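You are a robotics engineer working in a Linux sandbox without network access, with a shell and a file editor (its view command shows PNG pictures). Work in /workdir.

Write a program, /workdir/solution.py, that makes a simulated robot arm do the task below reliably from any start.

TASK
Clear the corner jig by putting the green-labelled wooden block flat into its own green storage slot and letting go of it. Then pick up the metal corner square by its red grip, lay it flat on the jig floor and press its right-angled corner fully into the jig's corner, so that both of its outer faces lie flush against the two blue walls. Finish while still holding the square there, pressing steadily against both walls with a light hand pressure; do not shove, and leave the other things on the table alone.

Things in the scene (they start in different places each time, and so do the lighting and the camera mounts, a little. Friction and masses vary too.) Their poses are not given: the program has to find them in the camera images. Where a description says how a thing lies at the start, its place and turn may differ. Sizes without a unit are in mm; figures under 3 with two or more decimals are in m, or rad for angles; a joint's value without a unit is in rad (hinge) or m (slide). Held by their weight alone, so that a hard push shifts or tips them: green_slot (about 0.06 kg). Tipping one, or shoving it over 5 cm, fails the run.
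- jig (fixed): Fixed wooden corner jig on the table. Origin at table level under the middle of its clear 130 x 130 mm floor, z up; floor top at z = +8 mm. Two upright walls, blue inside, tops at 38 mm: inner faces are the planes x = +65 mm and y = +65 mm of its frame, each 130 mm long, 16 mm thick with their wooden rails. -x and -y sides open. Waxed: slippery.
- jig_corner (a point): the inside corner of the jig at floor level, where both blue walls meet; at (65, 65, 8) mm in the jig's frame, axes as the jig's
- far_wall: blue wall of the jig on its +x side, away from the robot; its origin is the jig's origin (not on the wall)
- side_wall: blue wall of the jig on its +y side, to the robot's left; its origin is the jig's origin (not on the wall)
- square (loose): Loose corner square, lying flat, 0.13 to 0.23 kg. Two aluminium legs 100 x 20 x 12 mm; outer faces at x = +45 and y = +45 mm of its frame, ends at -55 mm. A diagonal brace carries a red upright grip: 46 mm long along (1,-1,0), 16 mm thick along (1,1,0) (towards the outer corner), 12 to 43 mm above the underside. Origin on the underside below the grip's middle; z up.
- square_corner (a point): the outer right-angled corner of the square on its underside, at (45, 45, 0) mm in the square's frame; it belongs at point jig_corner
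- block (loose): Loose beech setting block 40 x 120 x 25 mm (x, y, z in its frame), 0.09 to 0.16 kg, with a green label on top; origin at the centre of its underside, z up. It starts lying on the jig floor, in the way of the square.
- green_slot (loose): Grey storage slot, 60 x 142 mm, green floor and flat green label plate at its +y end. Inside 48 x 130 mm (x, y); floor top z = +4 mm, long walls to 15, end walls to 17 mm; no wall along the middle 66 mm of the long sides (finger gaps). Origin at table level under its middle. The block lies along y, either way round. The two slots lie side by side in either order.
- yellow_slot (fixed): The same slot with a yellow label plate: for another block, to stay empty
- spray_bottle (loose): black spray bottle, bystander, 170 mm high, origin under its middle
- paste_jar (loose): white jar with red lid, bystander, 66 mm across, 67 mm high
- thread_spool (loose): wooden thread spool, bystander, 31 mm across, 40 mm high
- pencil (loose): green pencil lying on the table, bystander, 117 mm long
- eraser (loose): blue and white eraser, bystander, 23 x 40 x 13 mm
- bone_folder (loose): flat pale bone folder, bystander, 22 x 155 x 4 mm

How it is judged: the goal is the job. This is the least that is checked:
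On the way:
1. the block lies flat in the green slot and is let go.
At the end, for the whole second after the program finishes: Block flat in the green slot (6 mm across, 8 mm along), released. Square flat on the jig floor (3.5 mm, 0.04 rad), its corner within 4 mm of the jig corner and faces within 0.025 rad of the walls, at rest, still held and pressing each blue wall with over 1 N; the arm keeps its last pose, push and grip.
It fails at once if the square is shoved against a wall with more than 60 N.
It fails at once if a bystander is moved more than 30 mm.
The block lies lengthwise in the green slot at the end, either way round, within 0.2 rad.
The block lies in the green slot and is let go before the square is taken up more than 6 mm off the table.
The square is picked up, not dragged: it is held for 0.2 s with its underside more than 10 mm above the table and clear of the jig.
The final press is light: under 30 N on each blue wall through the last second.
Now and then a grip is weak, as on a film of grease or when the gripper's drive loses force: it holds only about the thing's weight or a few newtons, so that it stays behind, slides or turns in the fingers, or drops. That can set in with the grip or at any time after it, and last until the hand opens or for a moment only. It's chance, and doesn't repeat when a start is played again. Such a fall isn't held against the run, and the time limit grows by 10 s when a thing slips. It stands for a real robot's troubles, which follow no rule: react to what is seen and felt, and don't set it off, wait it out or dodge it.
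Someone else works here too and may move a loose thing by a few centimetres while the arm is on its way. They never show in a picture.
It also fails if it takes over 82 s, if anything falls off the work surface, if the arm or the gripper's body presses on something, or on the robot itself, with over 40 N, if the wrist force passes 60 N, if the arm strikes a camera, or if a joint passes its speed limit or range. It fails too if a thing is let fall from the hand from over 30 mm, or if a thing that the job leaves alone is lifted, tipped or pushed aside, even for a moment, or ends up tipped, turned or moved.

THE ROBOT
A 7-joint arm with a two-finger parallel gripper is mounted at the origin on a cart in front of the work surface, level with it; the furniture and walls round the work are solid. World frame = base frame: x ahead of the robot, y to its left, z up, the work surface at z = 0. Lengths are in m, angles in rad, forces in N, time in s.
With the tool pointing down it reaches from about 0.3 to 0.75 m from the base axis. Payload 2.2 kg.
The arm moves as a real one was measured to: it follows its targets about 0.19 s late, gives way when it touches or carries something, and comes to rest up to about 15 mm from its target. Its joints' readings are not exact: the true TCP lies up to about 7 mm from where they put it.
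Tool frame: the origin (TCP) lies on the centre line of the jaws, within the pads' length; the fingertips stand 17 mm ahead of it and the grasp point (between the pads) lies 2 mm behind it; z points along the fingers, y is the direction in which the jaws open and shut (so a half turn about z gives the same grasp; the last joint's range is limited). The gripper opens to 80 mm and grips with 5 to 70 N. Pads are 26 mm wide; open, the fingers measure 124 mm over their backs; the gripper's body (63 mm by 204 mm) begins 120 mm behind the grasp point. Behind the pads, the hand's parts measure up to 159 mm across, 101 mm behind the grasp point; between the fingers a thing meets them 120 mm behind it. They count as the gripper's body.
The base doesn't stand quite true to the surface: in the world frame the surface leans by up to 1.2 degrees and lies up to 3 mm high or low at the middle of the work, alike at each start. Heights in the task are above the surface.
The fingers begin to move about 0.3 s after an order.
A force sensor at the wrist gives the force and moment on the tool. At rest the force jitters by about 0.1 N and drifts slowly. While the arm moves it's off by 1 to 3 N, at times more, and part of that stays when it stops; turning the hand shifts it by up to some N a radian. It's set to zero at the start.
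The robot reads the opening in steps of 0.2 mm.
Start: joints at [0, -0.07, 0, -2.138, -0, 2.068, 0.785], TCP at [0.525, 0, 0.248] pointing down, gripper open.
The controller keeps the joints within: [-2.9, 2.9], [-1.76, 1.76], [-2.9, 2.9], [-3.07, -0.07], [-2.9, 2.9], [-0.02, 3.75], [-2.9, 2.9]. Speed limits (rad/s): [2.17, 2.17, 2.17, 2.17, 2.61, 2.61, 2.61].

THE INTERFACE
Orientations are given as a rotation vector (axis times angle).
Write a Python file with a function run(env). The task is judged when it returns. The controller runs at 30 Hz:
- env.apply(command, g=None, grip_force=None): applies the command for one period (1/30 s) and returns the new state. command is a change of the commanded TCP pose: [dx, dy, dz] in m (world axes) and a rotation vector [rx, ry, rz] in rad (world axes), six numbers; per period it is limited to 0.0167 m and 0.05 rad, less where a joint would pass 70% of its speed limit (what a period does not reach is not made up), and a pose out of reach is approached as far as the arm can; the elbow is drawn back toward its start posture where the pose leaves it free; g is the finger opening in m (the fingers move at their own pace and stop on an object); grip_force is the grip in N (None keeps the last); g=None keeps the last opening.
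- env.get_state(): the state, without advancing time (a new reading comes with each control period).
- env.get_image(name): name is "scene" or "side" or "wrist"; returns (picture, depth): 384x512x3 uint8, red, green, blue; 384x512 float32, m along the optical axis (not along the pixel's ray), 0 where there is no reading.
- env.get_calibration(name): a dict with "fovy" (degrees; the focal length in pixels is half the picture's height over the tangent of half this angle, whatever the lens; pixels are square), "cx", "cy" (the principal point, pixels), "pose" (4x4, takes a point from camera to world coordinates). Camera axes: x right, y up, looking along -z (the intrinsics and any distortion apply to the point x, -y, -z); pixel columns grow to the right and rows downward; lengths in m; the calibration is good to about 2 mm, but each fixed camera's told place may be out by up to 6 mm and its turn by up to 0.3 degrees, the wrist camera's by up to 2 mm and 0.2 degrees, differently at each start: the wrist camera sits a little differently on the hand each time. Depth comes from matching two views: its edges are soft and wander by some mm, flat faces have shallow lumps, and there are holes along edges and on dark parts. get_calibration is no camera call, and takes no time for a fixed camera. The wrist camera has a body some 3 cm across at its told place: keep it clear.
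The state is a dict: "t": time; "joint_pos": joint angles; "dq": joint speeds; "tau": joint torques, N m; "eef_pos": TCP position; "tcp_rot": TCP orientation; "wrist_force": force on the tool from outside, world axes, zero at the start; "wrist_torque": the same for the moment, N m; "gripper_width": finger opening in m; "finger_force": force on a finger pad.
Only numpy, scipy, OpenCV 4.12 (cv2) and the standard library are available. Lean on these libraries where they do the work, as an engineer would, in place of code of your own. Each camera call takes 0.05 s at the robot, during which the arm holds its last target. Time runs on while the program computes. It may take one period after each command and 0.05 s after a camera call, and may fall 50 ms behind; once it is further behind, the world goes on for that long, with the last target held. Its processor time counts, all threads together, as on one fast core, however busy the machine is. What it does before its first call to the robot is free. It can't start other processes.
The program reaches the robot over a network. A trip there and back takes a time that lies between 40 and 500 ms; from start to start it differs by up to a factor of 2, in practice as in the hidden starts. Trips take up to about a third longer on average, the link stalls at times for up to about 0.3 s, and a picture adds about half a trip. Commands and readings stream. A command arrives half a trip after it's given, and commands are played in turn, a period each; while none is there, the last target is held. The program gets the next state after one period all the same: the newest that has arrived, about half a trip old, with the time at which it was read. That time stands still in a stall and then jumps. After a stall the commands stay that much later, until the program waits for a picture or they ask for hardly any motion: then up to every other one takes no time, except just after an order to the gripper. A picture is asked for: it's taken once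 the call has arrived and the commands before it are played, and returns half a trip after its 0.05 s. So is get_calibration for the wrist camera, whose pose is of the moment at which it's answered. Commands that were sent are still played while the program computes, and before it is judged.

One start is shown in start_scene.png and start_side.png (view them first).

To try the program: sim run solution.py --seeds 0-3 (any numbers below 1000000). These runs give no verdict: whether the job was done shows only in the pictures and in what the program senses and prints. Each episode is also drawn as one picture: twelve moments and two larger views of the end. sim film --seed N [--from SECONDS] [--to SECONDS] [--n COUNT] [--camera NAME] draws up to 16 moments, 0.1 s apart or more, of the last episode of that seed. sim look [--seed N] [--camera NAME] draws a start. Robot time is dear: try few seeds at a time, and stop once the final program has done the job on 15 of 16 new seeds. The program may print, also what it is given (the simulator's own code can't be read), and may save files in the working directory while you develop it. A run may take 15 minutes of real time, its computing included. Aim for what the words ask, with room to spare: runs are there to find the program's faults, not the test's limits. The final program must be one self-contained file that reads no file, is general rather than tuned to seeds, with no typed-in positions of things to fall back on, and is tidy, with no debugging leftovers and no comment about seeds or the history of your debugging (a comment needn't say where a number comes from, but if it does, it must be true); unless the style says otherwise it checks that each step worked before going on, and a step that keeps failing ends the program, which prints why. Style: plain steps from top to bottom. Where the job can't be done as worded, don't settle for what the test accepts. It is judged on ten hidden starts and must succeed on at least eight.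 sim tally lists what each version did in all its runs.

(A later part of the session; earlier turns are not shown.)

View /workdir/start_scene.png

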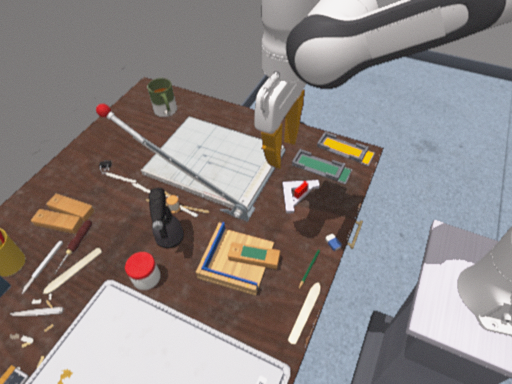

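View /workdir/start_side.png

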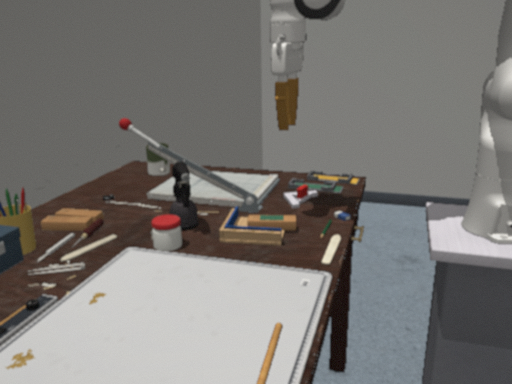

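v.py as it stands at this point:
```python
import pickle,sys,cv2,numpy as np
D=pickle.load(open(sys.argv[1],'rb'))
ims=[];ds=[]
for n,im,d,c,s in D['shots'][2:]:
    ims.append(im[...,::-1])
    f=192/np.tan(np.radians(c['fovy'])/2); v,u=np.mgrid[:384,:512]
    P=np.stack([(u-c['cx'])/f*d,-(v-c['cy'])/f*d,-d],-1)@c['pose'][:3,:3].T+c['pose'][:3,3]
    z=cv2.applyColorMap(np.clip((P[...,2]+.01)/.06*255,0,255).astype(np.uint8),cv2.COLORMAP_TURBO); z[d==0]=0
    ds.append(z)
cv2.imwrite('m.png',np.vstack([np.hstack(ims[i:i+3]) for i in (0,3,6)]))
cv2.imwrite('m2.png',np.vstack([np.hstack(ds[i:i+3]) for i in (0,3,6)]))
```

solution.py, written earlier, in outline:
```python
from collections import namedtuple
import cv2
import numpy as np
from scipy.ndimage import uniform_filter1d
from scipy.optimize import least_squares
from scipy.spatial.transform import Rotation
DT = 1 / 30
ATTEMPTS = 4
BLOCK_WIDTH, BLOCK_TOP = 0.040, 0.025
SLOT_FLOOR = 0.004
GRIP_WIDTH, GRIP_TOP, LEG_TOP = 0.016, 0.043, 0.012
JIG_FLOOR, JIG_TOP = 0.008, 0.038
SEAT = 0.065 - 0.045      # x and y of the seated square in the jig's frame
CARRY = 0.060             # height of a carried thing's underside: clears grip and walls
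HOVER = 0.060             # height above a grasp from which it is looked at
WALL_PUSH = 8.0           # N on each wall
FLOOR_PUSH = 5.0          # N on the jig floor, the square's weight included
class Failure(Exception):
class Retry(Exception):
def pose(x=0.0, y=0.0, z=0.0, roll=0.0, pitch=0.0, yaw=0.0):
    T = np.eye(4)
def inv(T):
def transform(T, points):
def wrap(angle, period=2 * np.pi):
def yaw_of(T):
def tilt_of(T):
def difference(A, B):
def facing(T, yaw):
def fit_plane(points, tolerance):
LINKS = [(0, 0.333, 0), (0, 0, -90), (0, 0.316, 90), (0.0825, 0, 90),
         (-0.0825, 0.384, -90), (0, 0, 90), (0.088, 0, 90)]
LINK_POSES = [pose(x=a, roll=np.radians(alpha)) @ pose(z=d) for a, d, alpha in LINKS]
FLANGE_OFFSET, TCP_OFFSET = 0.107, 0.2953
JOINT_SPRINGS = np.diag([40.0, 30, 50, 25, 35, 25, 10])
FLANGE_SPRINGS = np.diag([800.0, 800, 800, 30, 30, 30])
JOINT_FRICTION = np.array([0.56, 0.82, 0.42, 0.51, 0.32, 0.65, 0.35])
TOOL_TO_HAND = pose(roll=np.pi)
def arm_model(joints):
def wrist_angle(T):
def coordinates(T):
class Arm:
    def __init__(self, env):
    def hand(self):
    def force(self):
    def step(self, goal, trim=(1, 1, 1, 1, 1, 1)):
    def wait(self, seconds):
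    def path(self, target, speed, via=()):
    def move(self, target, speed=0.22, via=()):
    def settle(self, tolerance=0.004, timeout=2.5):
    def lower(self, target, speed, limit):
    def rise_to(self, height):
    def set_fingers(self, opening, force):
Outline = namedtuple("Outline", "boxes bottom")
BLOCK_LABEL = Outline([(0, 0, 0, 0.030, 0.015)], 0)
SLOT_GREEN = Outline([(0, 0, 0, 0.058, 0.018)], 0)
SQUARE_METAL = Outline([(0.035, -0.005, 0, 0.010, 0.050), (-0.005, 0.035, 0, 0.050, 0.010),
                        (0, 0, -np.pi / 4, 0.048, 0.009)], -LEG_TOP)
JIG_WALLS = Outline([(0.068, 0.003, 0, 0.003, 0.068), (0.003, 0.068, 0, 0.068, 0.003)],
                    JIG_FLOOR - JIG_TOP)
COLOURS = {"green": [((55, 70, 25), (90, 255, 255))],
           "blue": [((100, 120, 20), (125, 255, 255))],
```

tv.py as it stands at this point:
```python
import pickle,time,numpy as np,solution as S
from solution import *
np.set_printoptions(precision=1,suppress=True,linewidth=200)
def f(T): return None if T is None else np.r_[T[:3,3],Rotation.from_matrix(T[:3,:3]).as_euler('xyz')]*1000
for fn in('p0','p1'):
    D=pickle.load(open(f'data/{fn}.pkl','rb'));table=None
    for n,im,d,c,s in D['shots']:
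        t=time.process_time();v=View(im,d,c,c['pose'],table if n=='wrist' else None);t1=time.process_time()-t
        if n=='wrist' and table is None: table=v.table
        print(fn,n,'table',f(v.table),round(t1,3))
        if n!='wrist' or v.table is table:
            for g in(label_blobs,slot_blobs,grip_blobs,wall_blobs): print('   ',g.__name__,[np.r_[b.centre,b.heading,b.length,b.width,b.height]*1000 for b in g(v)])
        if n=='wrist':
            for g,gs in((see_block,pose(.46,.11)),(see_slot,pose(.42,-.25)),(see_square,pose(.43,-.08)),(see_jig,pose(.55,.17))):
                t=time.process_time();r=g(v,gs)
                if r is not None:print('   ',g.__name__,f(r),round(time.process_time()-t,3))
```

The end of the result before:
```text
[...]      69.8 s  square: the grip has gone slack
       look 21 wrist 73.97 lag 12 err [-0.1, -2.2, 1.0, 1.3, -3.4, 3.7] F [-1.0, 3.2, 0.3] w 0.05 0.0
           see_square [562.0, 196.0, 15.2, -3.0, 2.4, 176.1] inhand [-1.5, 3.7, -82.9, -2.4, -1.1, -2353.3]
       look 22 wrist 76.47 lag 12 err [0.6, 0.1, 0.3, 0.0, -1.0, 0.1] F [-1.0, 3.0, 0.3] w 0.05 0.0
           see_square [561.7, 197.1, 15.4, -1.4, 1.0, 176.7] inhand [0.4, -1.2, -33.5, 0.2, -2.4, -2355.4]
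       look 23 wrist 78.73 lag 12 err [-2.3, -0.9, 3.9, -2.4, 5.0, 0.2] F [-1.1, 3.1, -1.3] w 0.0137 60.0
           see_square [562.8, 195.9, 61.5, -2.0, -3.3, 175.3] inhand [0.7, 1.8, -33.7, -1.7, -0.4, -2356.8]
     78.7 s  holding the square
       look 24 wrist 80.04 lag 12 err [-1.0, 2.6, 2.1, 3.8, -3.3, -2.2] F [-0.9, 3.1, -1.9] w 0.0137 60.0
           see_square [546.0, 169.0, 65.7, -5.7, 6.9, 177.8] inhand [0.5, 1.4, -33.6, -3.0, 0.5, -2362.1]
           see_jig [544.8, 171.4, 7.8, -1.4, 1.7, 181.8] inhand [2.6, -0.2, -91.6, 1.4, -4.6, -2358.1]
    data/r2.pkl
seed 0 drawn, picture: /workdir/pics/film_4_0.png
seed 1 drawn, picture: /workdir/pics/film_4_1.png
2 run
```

```bash
cd /workdir; cat > v.py <<'E'
import pickle,sys,cv2,numpy as np
ims=[]
for a in sys.argv[1:]:
    fn,ks=a.split(':');D=pickle.load(open(f'data/{fn}.pkl','rb'))
    for k in ks.split(','):
        im=D['shots'][int(k)][0][0][...,::-1].copy();cv2.putText(im,f'{fn}:{k}',(5,20),0,.6,(255,0,255),2);ims.append(im)
while len(ims)%3: ims.append(ims[0]*0)
cv2.imwrite('m.png',np.vstack([np.hstack(ims[i:i+3]) for i in range(0,len(ims),3)]))
E
python3 v.py r3:4,5,6,9,10 r2:9,10,19,24
```

View /workdir/m.png

View /workdir/pics/film_4_1.png

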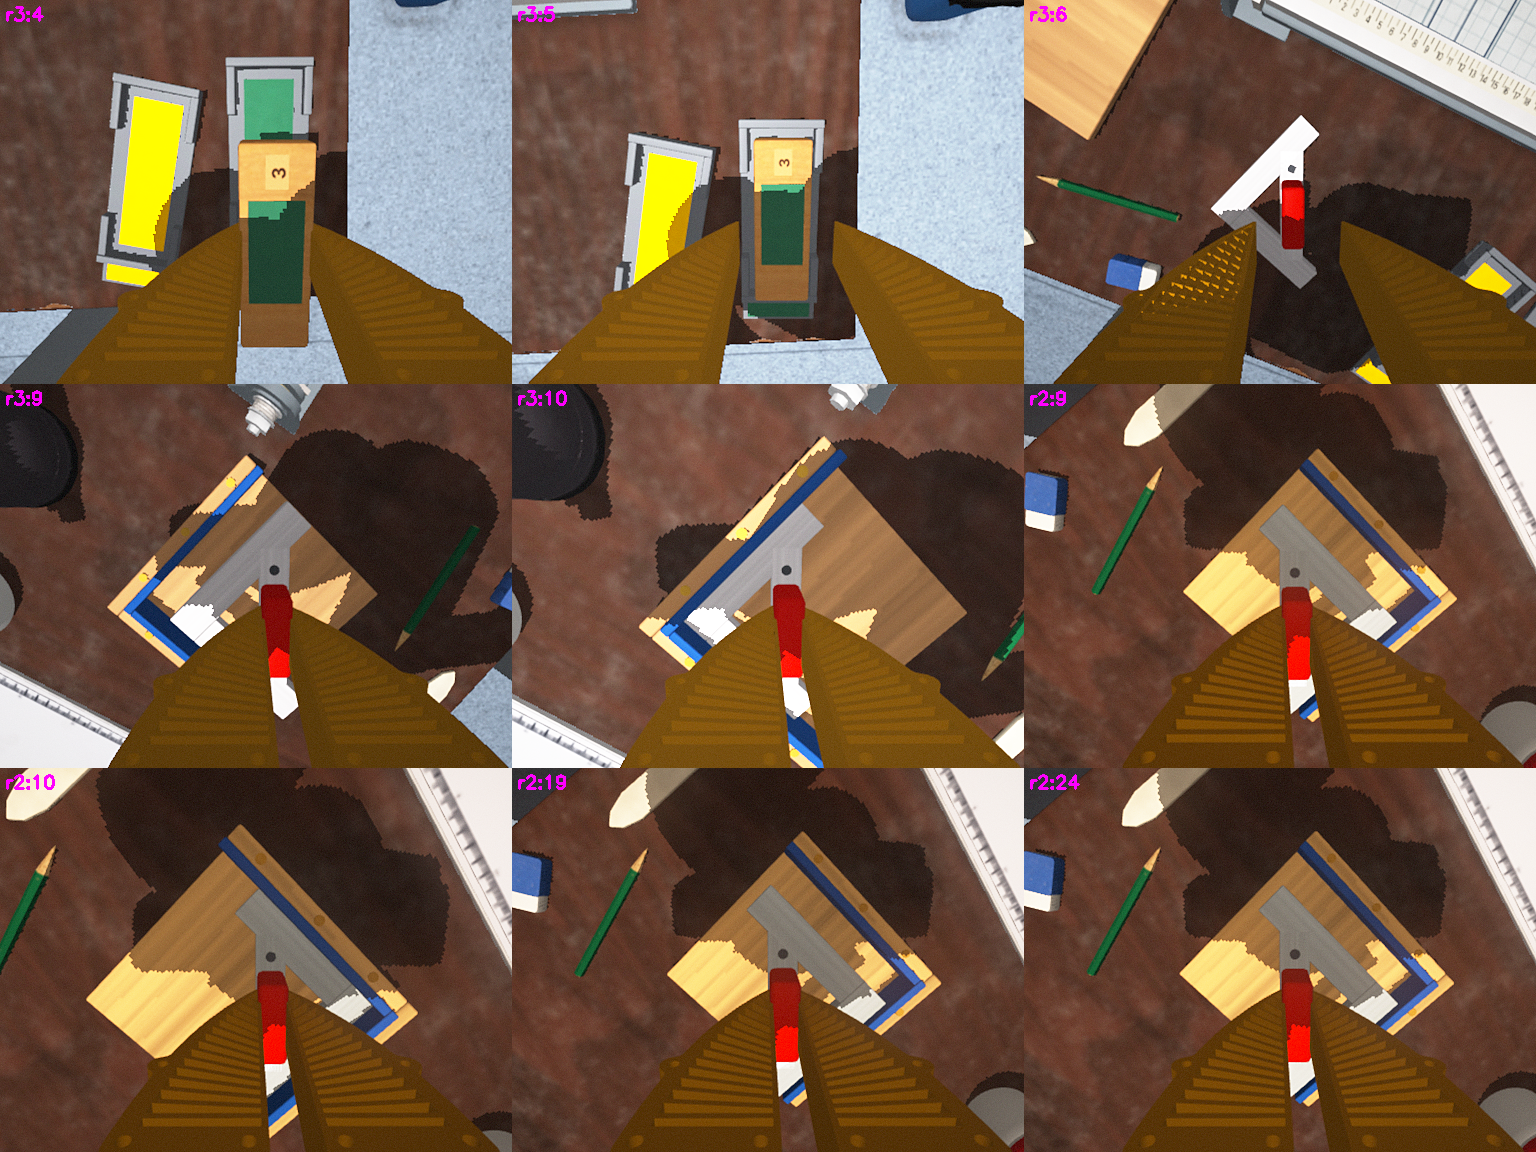

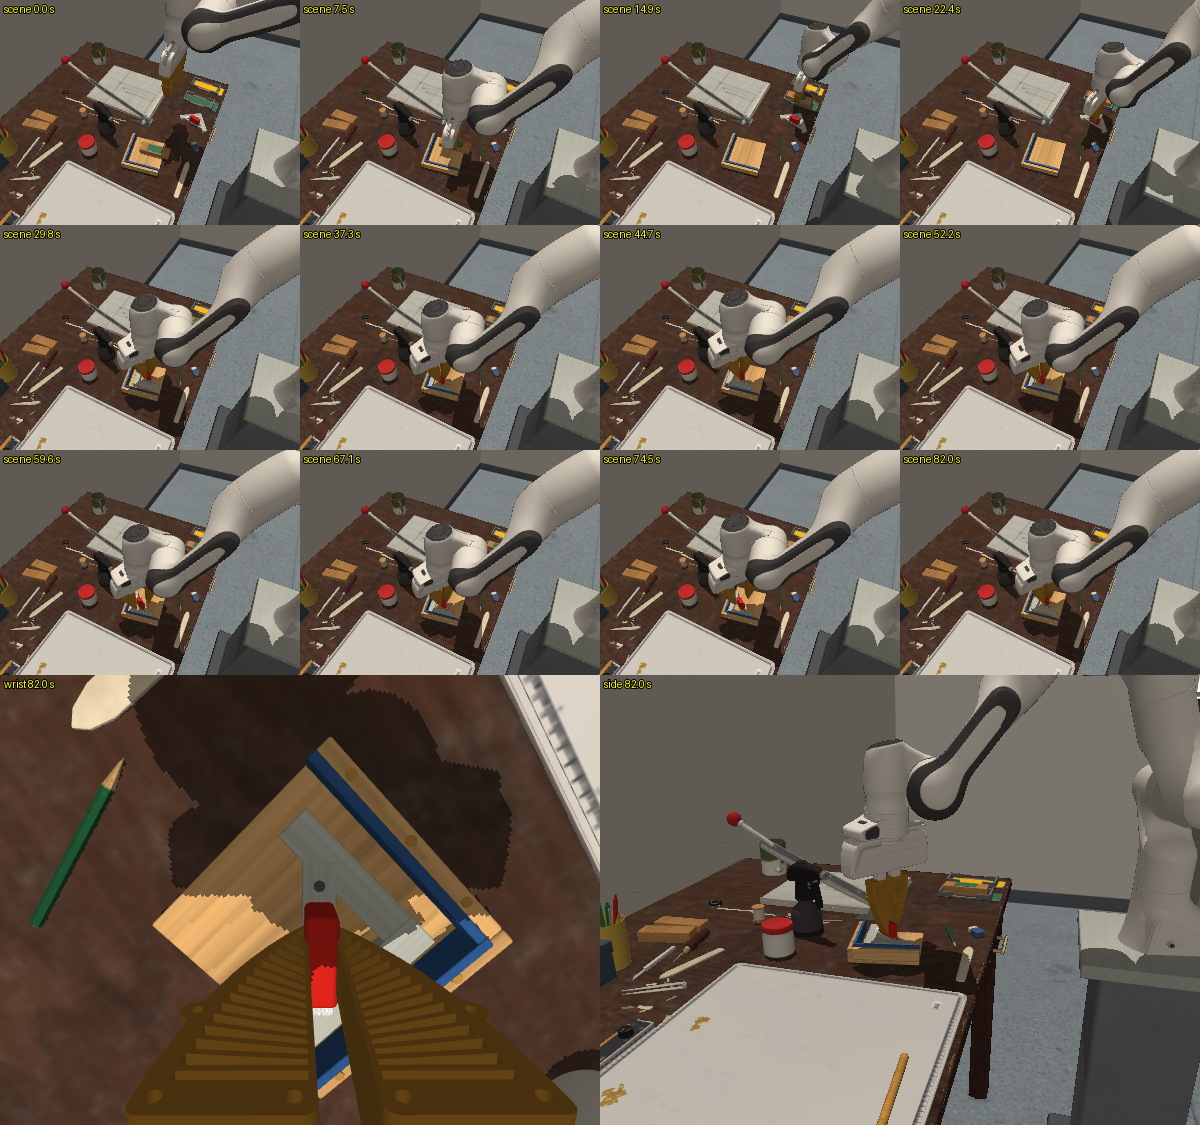

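```bash
cd /workdir; cat > tj.py <<'E'
import pickle,sys,numpy as np,solution as S
from solution import *
np.set_printoptions(precision=1,suppress=True,linewidth=200)
def f(T): return None if T is None else np.r_[T[:3,3],Rotation.from_matrix(T[:3,:3]).as_euler('xyz')]*1000
ims=[]
for fn,ks,g in(('r2',[0,1,9,10,14,15,19,24],pose(.545,.17,yaw=.18)),('r3',[0,1,9,10,14,15,19,20],pose(.547,.16,yaw=-.19))):
    D=pickle.load(open(f'data/{fn}.pkl','rb'))
    for k in ks:
        a=D['shots'][k][0];v=View(*a);J=see_jig(v,g);print(fn,k,f(J))
        if k in(1,9,10):
            im=a[0][...,::-1].copy();im=cv2.resize(im,None,fx=2,fy=2);m=cv2.resize(v.colour('blue').astype(np.uint8),None,fx=2,fy=2,interpolation=0)
            im[cv2.morphologyEx(m,cv2.MORPH_GRADIENT,np.ones((2,2)))>0]=(0,255,0)
            if J is not None:
              for z in(.008,.038):
                W=transform(J,np.array([[-.065,.065,z],[.065,.065,z],[.065,-.065,z],[.071,-.065,z],[.071,.071,z],[-.065,.071,z]]));C=transform(inv(v.camera),W)
                uv=np.c_[v.lens['cx']+v.focal*C[:,0]/-C[:,2],v.lens['cy']-v.focal*C[:,1]/-C[:,2]]*2+.5
                cv2.polylines(im,[(uv*16).astype(np.int32)],True,(0,0,255),1,cv2.LINE_AA,4)
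            ims.append(im[:700,150:950] if k>1 else im[:700,50:850])
        if k==9 and fn=='r2':
            print(v.hsv[205:225:2,395:420:3].transpose(2,0,1))
cv2.imwrite('m.png',np.vstack([np.hstack(ims[:3]),np.hstack(ims[3:])]))
E
python3 tj.py
```

View /workdir/m.png

```text
r2 0 [544.6 169.4   5.4  -5.3   6.8 174.1]
r2 1 [544.5 175.    7.5  -1.5   2.3 181.2]
r2 9 [540.8 166.5   7.5   0.8   3.  182.2]
[[[114 111 111 111  20  25  24  24  24]
  [132 111 110 111 114  25  24  24  24]
  [136 118 111 110 111  10  25  24  20]
  [143 137 113 111 111 111  16  23  15]
  [143 140 125 111 111 113 115  16  18]
  [141 138 141 115 112 112 111   7  19]
  [140 138 138 139 113 111 110 113  20]
  [139 139 139 118 111 111 110  14  20]
  [140 138 125 111 111 110 167  21  20]
  [138 128 111 111 111 119  20  20  21]]

 [[130 148 150 160 119 117 123 120 124]
  [ 67 148 150 150 116 122 120 121 120]
  [ 71  98 150 154 159  66 120 121 136]
  [ 63  68 136 151 154 157 148 126 158]
  [ 57  62  77 149 152 141 114 158 147]
  [ 67  66  62 127 149 144 160  74 144]
  [ 68  67  61  66 136 154 158 119 140]
  [ 59  65  65 101 153 153 161 101 138]
  [ 60  61  87 153 152 162  34 139 138]
  [ 61  69 148 152 159  78 140 138 132]]

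 [[163 202 202 198 229 254 253 253 253]
  [ 84 198 201 202 167 253 253 253 254]
  [ 83 122 202 199 201 182 255 254 245]
  [ 73  79 173 201 199 193 213 251 206]
  [ 76  74  93 199 200 163 154 208 236]
  [ 76  77  70 141 183 168 202 168 245]
  [ 75  76  75  73 154 200 200 186 249]
  [ 74  75  74 114 197 197 199 224 248]
  [ 77  75  97 190 198 198 173 251 248]
  [ 75  81 178 201 199 177 251 248 251]]]
r2 10 [545.5 174.1   7.5  -0.1   1.5 180.5]
r2 14 [544.5 171.5   7.8  -1.3   2.1 180.9]
r2 15 [545.  173.    7.5  -0.6   1.2 181.5]
r2 19 None
r2 24 [544.8 171.4   7.8  -1.4   1.7 181.8]
r3 0 [ 546.5  158.1    6.1   -5.6    4.3 -193.8]
r3 1 [ 546.5  163.6    8.    -1.1    2.3 -190.3]
r3 9 [ 547.8  163.3    7.5   -4.1    0.3 -192.2]
r3 10 [ 545.7  164.6    7.6    0.1   -1.4 -192.6]
r3 14 [ 546.6  163.2    8.2   -0.6   -1.6 -190.8]
r3 15 [ 545.7  164.7    7.7    0.2   -1.  -192.2]
r3 19 [ 547.4  163.2    8.2   -0.7   -0.8 -187.7]
r3 20 [ 545.5  164.7    7.6   -0.3   -1.3 -193.5]
```

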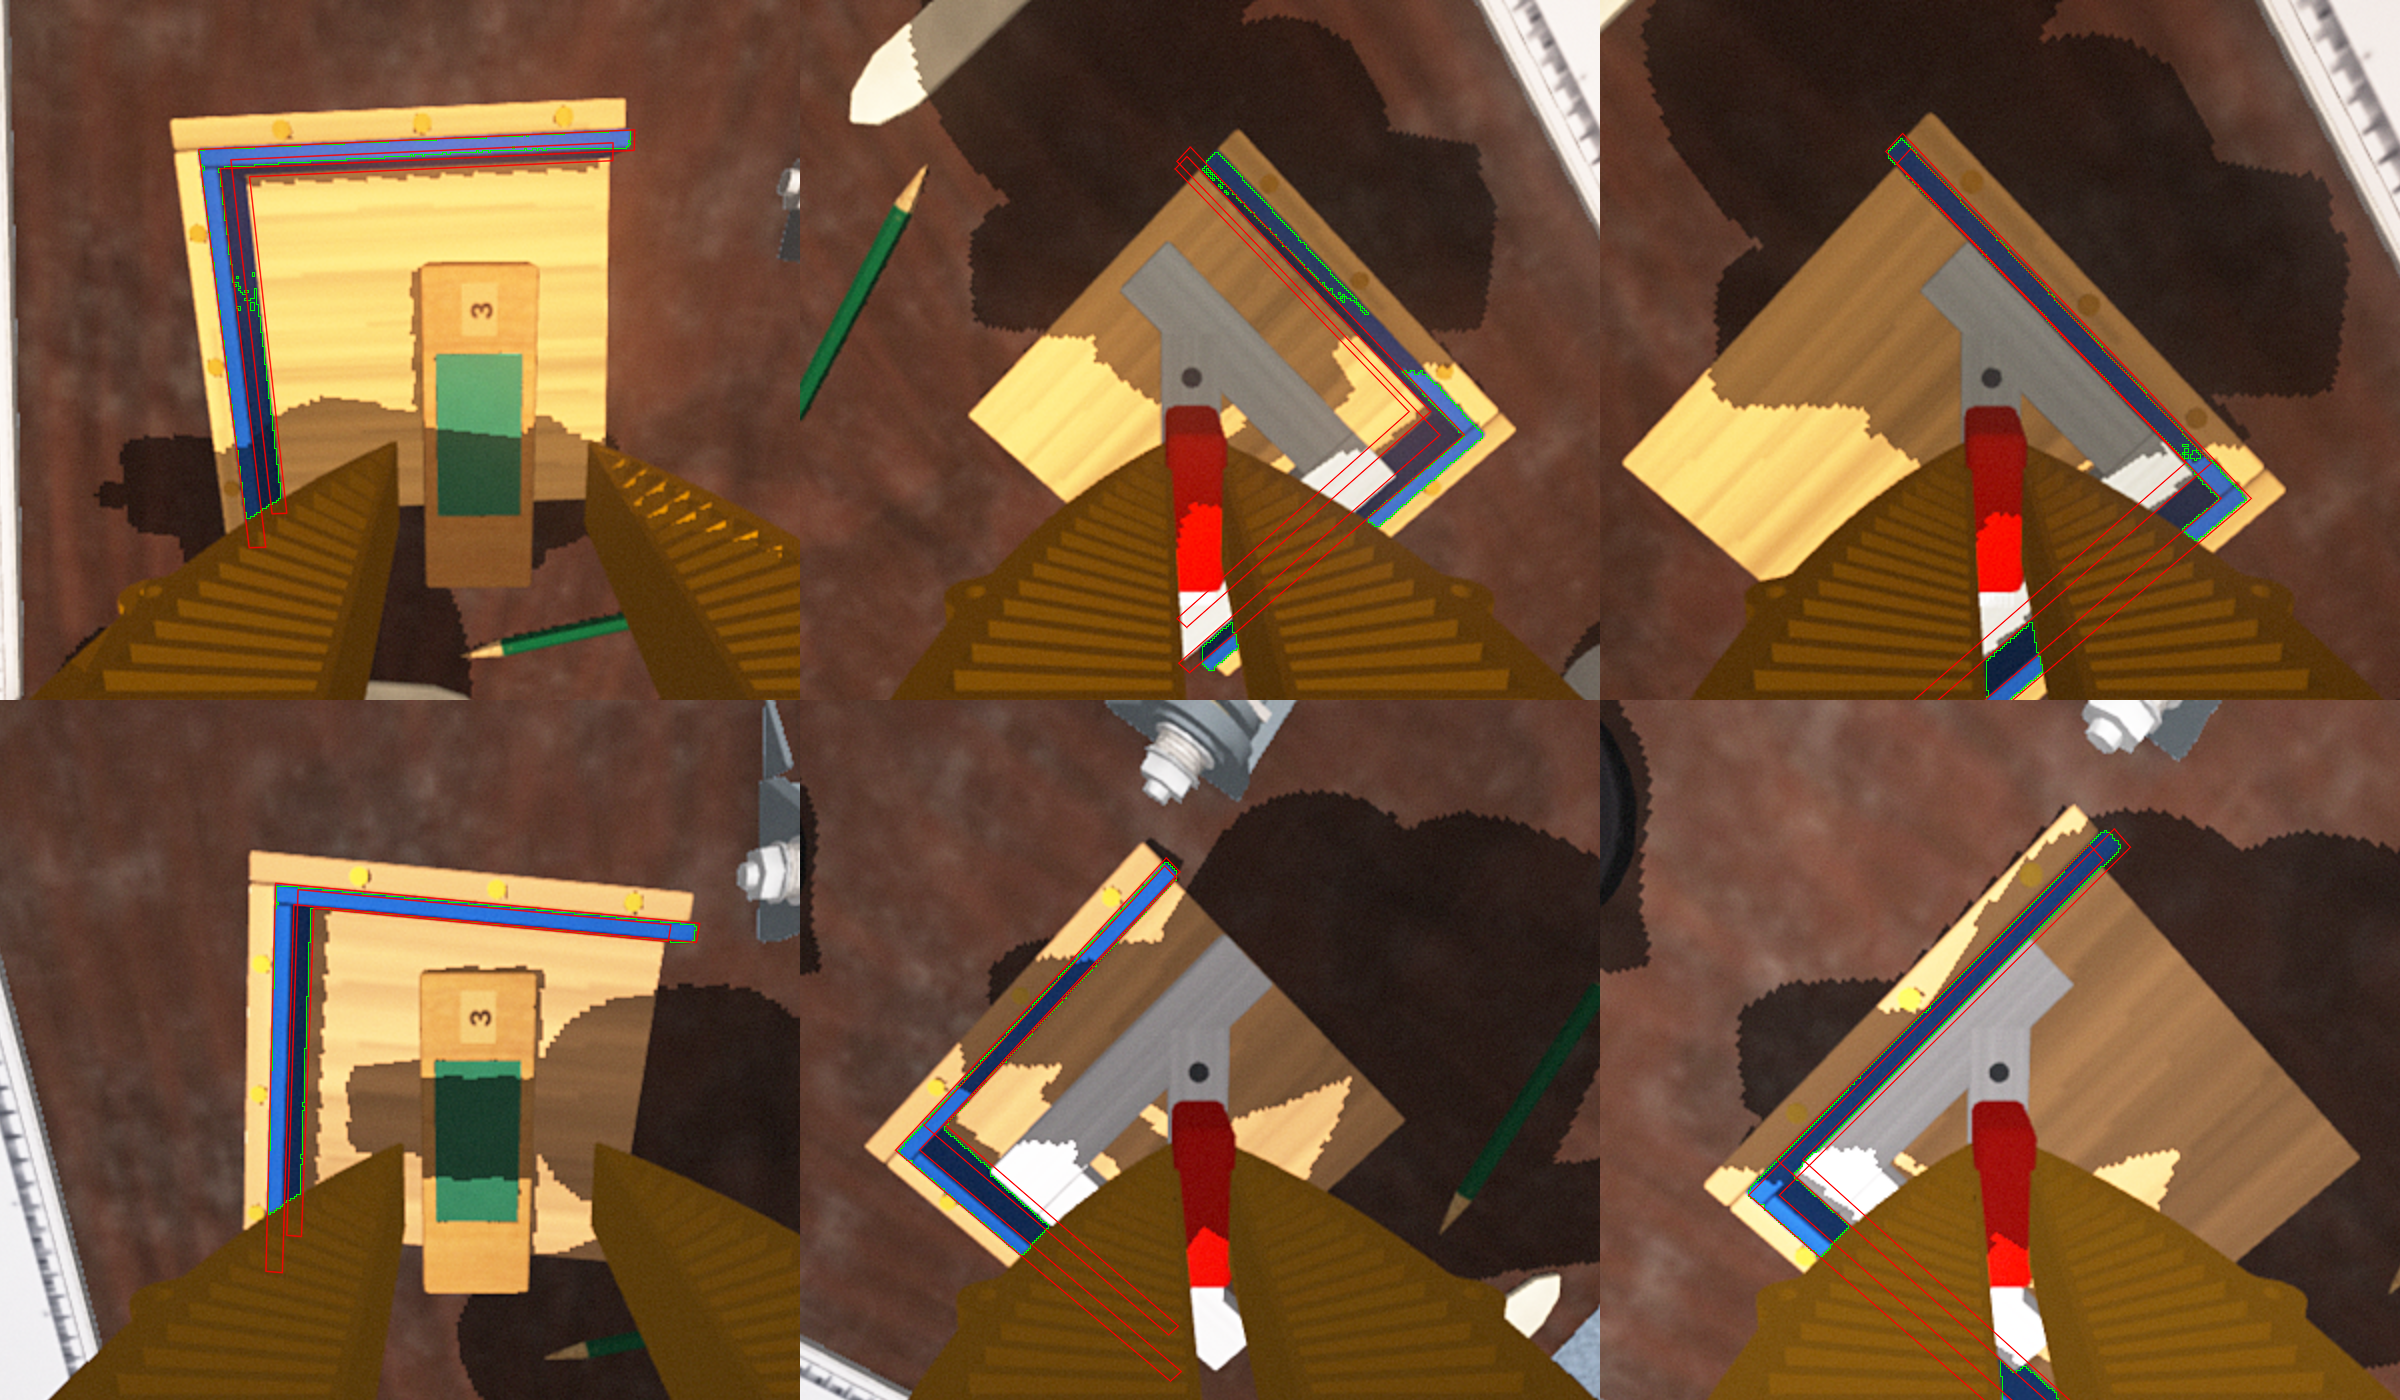

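```bash
cd /workdir; cat > lg.py <<'E'
import pickle,sys,numpy as np
from solution import *
np.set_printoptions(precision=1,suppress=True,linewidth=200,floatmode='fixed',sign=' ')
D=pickle.load(open(f'data/{sys.argv[1]}.pkl','rb'));a,b=map(float,sys.argv[2:4]);n=int(sys.argv[4]) if len(sys.argv)>4 else 5
for i,(g,h,s,l,p) in enumerate(D['log']):
    if a<=s['t']<=b and i%n==0: print('%.2f'%s['t'],g[:3,3]*1000,'e',difference(g,h)*1000,'F',s['wrist_force'],'w %.1f %.0f'%(s['gripper_width']*1000,s['finger_force']))
E
python3 lg.py r3 12.5 20; python3 lg.py r3 33 40
```

```text
12.94 [ 417.0 -312.8   91.3] e [ 0.5 -0.8 -1.0 -3.6  3.1 -1.6] F [ 0.1  0.1 -1.3] w 37.5 60
13.11 [ 428.5 -313.0   81.4] e [ 12.0  -1.0 -10.9  -3.4   4.7   0.8] F [ 0.2  0.2 -1.4] w 37.5 60
13.28 [ 444.4 -313.3   67.6] e [ 26.7  -2.0 -23.9  -3.5   6.2   1.7] F [-0.6  0.0 -1.5] w 37.5 60
13.43 [ 455.9 -313.5   57.8] e [ 31.2  -4.2 -28.9  -4.3   3.3  -2.2] F [-0.9  0.4 -0.4] w 37.5 60
13.60 [ 457.2 -313.5   56.7] e [ 18.6  -5.3 -18.8  -3.0  -1.2  -7.5] F [-0.0  0.3 -1.7] w 37.5 60
13.78 [ 457.2 -313.5   56.7] e [  5.8  -5.1  -5.5  -3.0  -7.0 -11.2] F [ 0.5  0.0 -1.1] w 37.5 60
13.93 [ 457.2 -313.5   56.7] e [  1.6  -3.3   0.6  -4.4 -10.9 -11.9] F [-0.0  0.1 -1.5] w 37.5 60
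14.10 [ 457.2 -313.5   56.7] e [ 1.1 -0.2  0.8 -4.5 -8.9 -7.3] F [-0.2  0.3 -0.7] w 37.5 60
14.28 [ 457.2 -313.5   56.7] e [ 1.0  1.7  0.2 -4.7 -6.1 -3.6] F [ 0.1 -0.0 -1.2] w 37.5 60
14.43 [ 457.2 -313.5   56.7] e [ 0.5  2.1  0.1 -4.8 -3.5 -1.6] F [ 0.0 -0.0 -1.6] w 37.5 60
14.60 [ 457.2 -313.5   56.7] e [-0.6  1.8 -0.0 -4.7 -0.5  0.3] F [ 0.0  0.2 -1.3] w 37.5 60
14.77 [ 457.2 -313.5   56.7] e [-1.7  1.2 -0.1 -4.8  1.8  1.9] F [ 0.1  0.2 -1.2] w 37.5 60
14.94 [ 457.2 -313.5   56.7] e [-2.5  0.5 -0.1 -5.3  3.2  3.6] F [-0.1 -0.2 -1.3] w 37.5 60
15.11 [ 457.2 -313.5   56.7] e [-2.9  0.0 -0.1 -5.7  4.0  5.0] F [ 0.1  0.1 -1.3] w 37.5 60
15.27 [ 457.2 -313.5   56.7] e [-3.0 -0.1 -0.1 -6.2  4.4  6.2] F [ 0.1 -0.1 -1.3] w 37.5 60
15.43 [ 457.2 -313.5   56.7] e [-2.8  0.1 -0.0 -5.5  3.9  6.1] F [-0.0  0.0 -1.3] w 37.5 60
15.60 [ 457.2 -313.5   56.7] e [-2.2  0.4  0.3 -4.2  2.7  5.3] F [ 0.1 -0.3 -1.2] w 37.5 60
15.78 [ 457.2 -313.5   56.7] e [-1.7  0.6  0.7 -3.0  1.6  4.1] F [ 0.2  0.1 -1.5] w 37.5 60
15.94 [ 457.2 -313.5   56.7] e [-1.3  0.6  1.0 -2.0  0.7  2.9] F [ 0.1  0.3 -1.4] w 37.5 60
16.09 [ 457.2 -313.5   56.2] e [-1.1  0.6  0.8 -1.4  0.1  1.9] F [ 0.2  0.2 -1.2] w 37.5 60
16.27 [ 457.1 -313.5   53.4] e [-0.9  0.6 -1.8 -0.9 -0.4  1.1] F [ 0.1  0.1 -1.2] w 37.5 60
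16.40 [ 457.1 -313.5   49.0] e [-0.9  0.6 -6.0 -0.5 -0.3  0.4] F [-0.1 -0.0 -1.2] w 37.5 60
16.60 [ 457.0 -313.6   43.7] e [ -0.6   0.1 -10.3  -0.2   1.6  -0.0] F [ 0.1 -0.0 -1.2] w 37.5 60
16.77 [ 457.0 -313.6   38.3] e [  0.1  -0.6 -14.0  -0.5   2.9   0.2] F [-0.0  0.2 -1.0] w 37.5 60
16.94 [ 456.9 -313.6   33.7] e [  0.6  -1.1 -15.2  -0.6   4.4   0.4] F [ 0.1 -0.2 -1.3] w 37.5 60
17.10 [ 456.9 -313.6   30.5] e [  0.9  -1.4 -13.1  -1.2   4.5   0.6] F [ 0.4  0.2 -0.8] w 37.5 60
17.27 [ 456.9 -313.6   29.7] e [ 1.2 -1.5 -8.1 -2.0  3.8  0.8] F [ 0.3 -0.0 -1.3] w 37.5 60
17.44 [ 456.9 -313.6   29.7] e [ 1.7 -1.7 -3.7 -2.9  2.5  0.9] F [ 0.0 -0.2 -1.7] w 37.5 60
17.61 [ 456.9 -313.6   29.7] e [ 1.5 -1.7 -3.0 -2.6  2.4  0.4] F [ 0.1  0.3 -0.2] w 37.5 60
17.77 [ 456.9 -313.6   29.7] e [ 1.7 -1.5 -3.0 -1.2  1.4 -2.0] F [ 0.1  0.2 -0.6] w 37.5 60
17.94 [ 456.9 -313.6   29.7] e [ 1.9 -1.1 -2.9  1.1 -0.3 -1.8] F [ 0.0  0.2 -0.3] w 37.5 60
18.11 [ 456.9 -313.6   29.7] e [ 1.9 -0.8 -3.0  2.7 -1.1 -0.9] F [ 0.0  0.3 -0.1] w 38.0 20
18.27 [ 456.9 -313.6   29.7] e [ 1.7 -0.4 -3.0  3.5 -1.3 -0.5] F [-0.2  0.3  0.2] w 38.0 20
18.43 [ 456.9 -313.6   29.7] e [ 1.4 -0.2 -2.9  3.7 -1.1 -0.4] F [-0.1  0.0  0.1] w 41.5 0
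18.61 [ 456.9 -313.6   29.7] e [ 0.8 -0.1 -2.2  2.8 -0.9 -0.3] F [-0.0  0.1  0.1] w 54.9 0
18.77 [ 456.9 -313.6   29.7] e [ 0.4  0.0 -1.4  1.4 -0.7  0.1] F [-0.1  0.0  0.0] w 55.9 0
18.94 [ 456.9 -313.6   33.3] e [-0.0  0.1  3.0  0.1  0.3  0.7] F [ 0.3 -0.1  0.1] w 55.9 0
19.11 [ 456.9 -313.6   50.8] e [-0.2  0.2 21.0 -0.9  0.8  1.2] F [ 0.2 -0.2  0.1] w 55.9 0
19.27 [ 456.9 -313.6   72.8] e [-0.7  0.4 42.7 -0.9  1.9  1.4] F [-0.3  0.2 -0.3] w 55.9 0
19.44 [ 456.9 -313.6   88.0] e [-2.9  1.8 52.1  0.5  4.5  1.4] F [-0.0  0.3 -1.2] w 55.9 0
19.60 [ 456.9 -313.6   89.7] e [-4.2  2.4 36.5 -0.2  4.1  0.6] F [ 0.6  0.3 -1.0] w 55.9 0
19.77 [ 456.9 -313.6   89.7] e [-4.9  2.7 12.8  1.5  7.5 -0.2] F [ 0.1  0.1  0.5] w 55.9 0
19.94 [ 456.9 -313.6   89.7] e [-5.3  2.8  0.6  4.2 11.9 -0.7] F [-0.1 -0.0  0.6] w 55.9 0
33.10 [ 547.5  159.2   99.6] e [ 0.6 -0.8  0.3 -5.3 -2.4 10.2] F [ 1.7 -1.3 -1.7] w 13.7 60
33.27 [ 549.7  161.6   90.8] e [ 2.6  1.7 -8.5 -4.9 -3.8 12.0] F [ 1.8 -1.5 -1.8] w 13.7 60
33.42 [ 553.0  165.3   77.4] e [  6.1   5.6 -21.2  -3.3  -6.4  14.0] F [ 1.8 -1.5 -1.4] w 13.7 60
33.60 [ 556.0  168.6   65.2] e [  9.4   7.9 -27.7  -0.2 -11.1  13.4] F [ 2.2 -1.7 -1.7] w 13.7 60
33.77 [ 557.3  170.1   59.9] e [  8.6   5.9 -21.2   0.5  -9.3  10.8] F [ 2.6 -1.7 -1.9] w 13.7 60
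33.92 [ 557.3  170.1   59.9] e [ 6.4  2.4 -8.0  1.0 -8.9  8.1] F [ 2.2 -1.4 -1.9] w 13.7 60
34.10 [ 557.3  170.1   59.9] e [ 4.4  0.3  1.2  1.3 -9.0  6.4] F [ 2.0 -1.3 -2.3] w 13.7 60
34.27 [ 557.3  170.1   59.9] e [ 3.5  0.1  2.3  1.1 -6.6  6.3] F [ 1.9 -1.5 -2.1] w 13.7 60
34.43 [ 557.3  170.1   59.9] e [ 2.7  0.1  1.9  0.8 -4.4  6.5] F [ 1.8 -1.4 -2.1] w 13.7 60
34.60 [ 557.3  170.1   59.9] e [ 1.4 -0.1  1.0  0.4 -2.1  6.7] F [ 1.8 -1.6 -1.8] w 13.7 60
34.77 [ 557.3  170.1   59.9] e [ 0.1 -0.2  0.1  0.2  0.3  7.0] F [ 1.9 -1.2 -1.9] w 13.7 60
34.93 [ 557.3  170.1   59.9] e [-0.6 -0.1 -0.4  0.5  1.5  6.9] F [ 1.9 -1.3 -2.1] w 13.7 60
35.10 [ 557.3  170.1   58.5] e [-0.8  0.0 -1.8  1.0  2.0  5.6] F [ 2.0 -1.4 -2.0] w 13.7 60
35.27 [ 557.3  170.1   55.4] e [-0.9  0.2 -4.9  1.5  2.2  3.7] F [ 1.8 -1.5 -2.0] w 13.7 60
35.43 [ 557.3  170.1   51.9] e [-0.7  0.5 -8.0  2.2  1.7  2.0] F [ 1.9 -1.7 -2.0] w 13.7 60
35.60 [ 557.3  170.0   49.4] e [-0.7  0.6 -8.4  2.7  1.2  0.5] F [ 1.7 -1.5 -1.9] w 13.7 60
35.76 [ 557.3  170.0   48.9] e [-0.8  0.6 -5.5  2.9  1.1 -0.6] F [ 2.2 -1.2 -2.0] w 13.7 60
35.92 [ 557.3  170.0   48.9] e [-0.8  0.7 -2.3  3.0  0.8 -1.6] F [ 1.7 -1.4 -1.9] w 13.7 60
36.09 [ 557.3  170.0   48.9] e [-0.9  0.6 -1.3  2.8  1.0 -2.7] F [ 1.7 -1.4 -0.5] w 13.7 60
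36.26 [ 558.7  171.0   48.9] e [ 0.4  1.5 -1.3  2.8  1.3 -3.5] F [ 1.6 -1.4 -0.7] w 13.7 60
36.42 [ 562.0  173.2   48.8] e [ 3.6  3.7 -1.3  2.7  1.3 -3.8] F [ 1.7 -1.6 -0.6] w 13.7 60
36.60 [ 566.0  175.9   48.8] e [ 7.1  5.9 -1.6  2.9  2.3 -4.5] F [ 1.8 -1.3 -1.9] w 13.7 60
36.76 [ 569.5  178.2   48.8] e [ 8.1  6.4 -1.6  3.0  5.3 -6.8] F [ 1.5 -1.5 -1.6] w 13.7 60
36.92 [ 571.3  179.5   48.8] e [ 5.5  4.5 -1.7  2.2  9.8 -9.8] F [ 1.9 -1.2 -1.4] w 13.7 60
37.08 [ 571.4  179.5   48.8] e [  2.8   2.5  -1.5   3.0   7.6 -10.0] F [ 0.3 -1.9  0.0] w 13.7 60
37.27 [ 571.4  179.5   48.8] e [ 2.1  1.2 -1.4  3.9  2.3 -7.4] F [-0.8 -2.0  0.7] w 13.7 60
37.43 [ 571.4  179.5   48.8] e [ 1.2 -1.1 -1.2 -0.9  1.7 -3.4] F [-2.8 -2.1  1.5] w 13.7 60
37.58 [ 571.4  179.5   48.8] e [ 0.8 -2.0 -1.1 -2.9  1.2 -1.5] F [-4.1 -3.8  2.4] w 13.7 60
37.77 [ 571.5  179.6   48.8] e [ 0.8 -2.0 -1.2 -3.5  1.1 -0.6] F [-5.1 -4.3  3.0] w 13.7 60
37.92 [ 571.9  180.1   48.8] e [ 1.2 -1.5 -1.2 -3.5  1.1 -0.6] F [-5.3 -4.4  3.3] w 13.7 60
38.09 [ 572.2  180.6   48.8] e [ 1.5 -1.0 -1.1 -3.5  1.0 -0.6] F [-5.7 -4.3  3.5] w 13.7 60
38.27 [ 572.5  181.1   48.9] e [ 1.8 -0.5 -1.1 -2.2  0.4  1.1] F [-5.9 -4.9  3.6] w 13.7 60
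38.43 [ 572.7  181.5   49.0] e [ 2.0 -0.1 -1.0 -0.6 -0.2  1.6] F [-6.2 -5.3  3.8] w 13.7 60
38.60 [ 572.9  181.9   49.1] e [ 2.2  0.2 -1.0  0.6 -0.8  1.7] F [-6.5 -5.2  3.7] w 13.7 60
38.77 [ 573.1  182.2   49.2] e [ 2.3  0.6 -0.9  1.4 -1.3  1.7] F [-6.4 -5.5  3.7] w 13.7 60
38.93 [ 573.3  182.6   49.3] e [ 2.5  0.9 -0.8  1.9 -1.7  1.8] F [-6.6 -5.5  3.5] w 13.7 60
39.09 [ 573.4  182.9   49.4] e [ 2.6  1.2 -0.7  2.1 -2.0  1.8] F [-6.7 -5.6  3.8] w 13.7 60
39.26 [ 573.6  183.2   49.5] e [ 2.8  1.4 -0.7  2.2 -2.0  1.7] F [-6.7 -5.7  3.7] w 13.7 60
39.42 [ 573.7  183.5   49.6] e [ 2.9  1.7 -0.6  2.3 -2.0  1.7] F [-6.8 -5.8  3.7] w 13.7 60
39.59 [ 573.8  183.7   49.7] e [ 3.0  2.0 -0.5  2.3 -2.0  1.7] F [-6.8 -6.0  3.7] w 13.7 60
```

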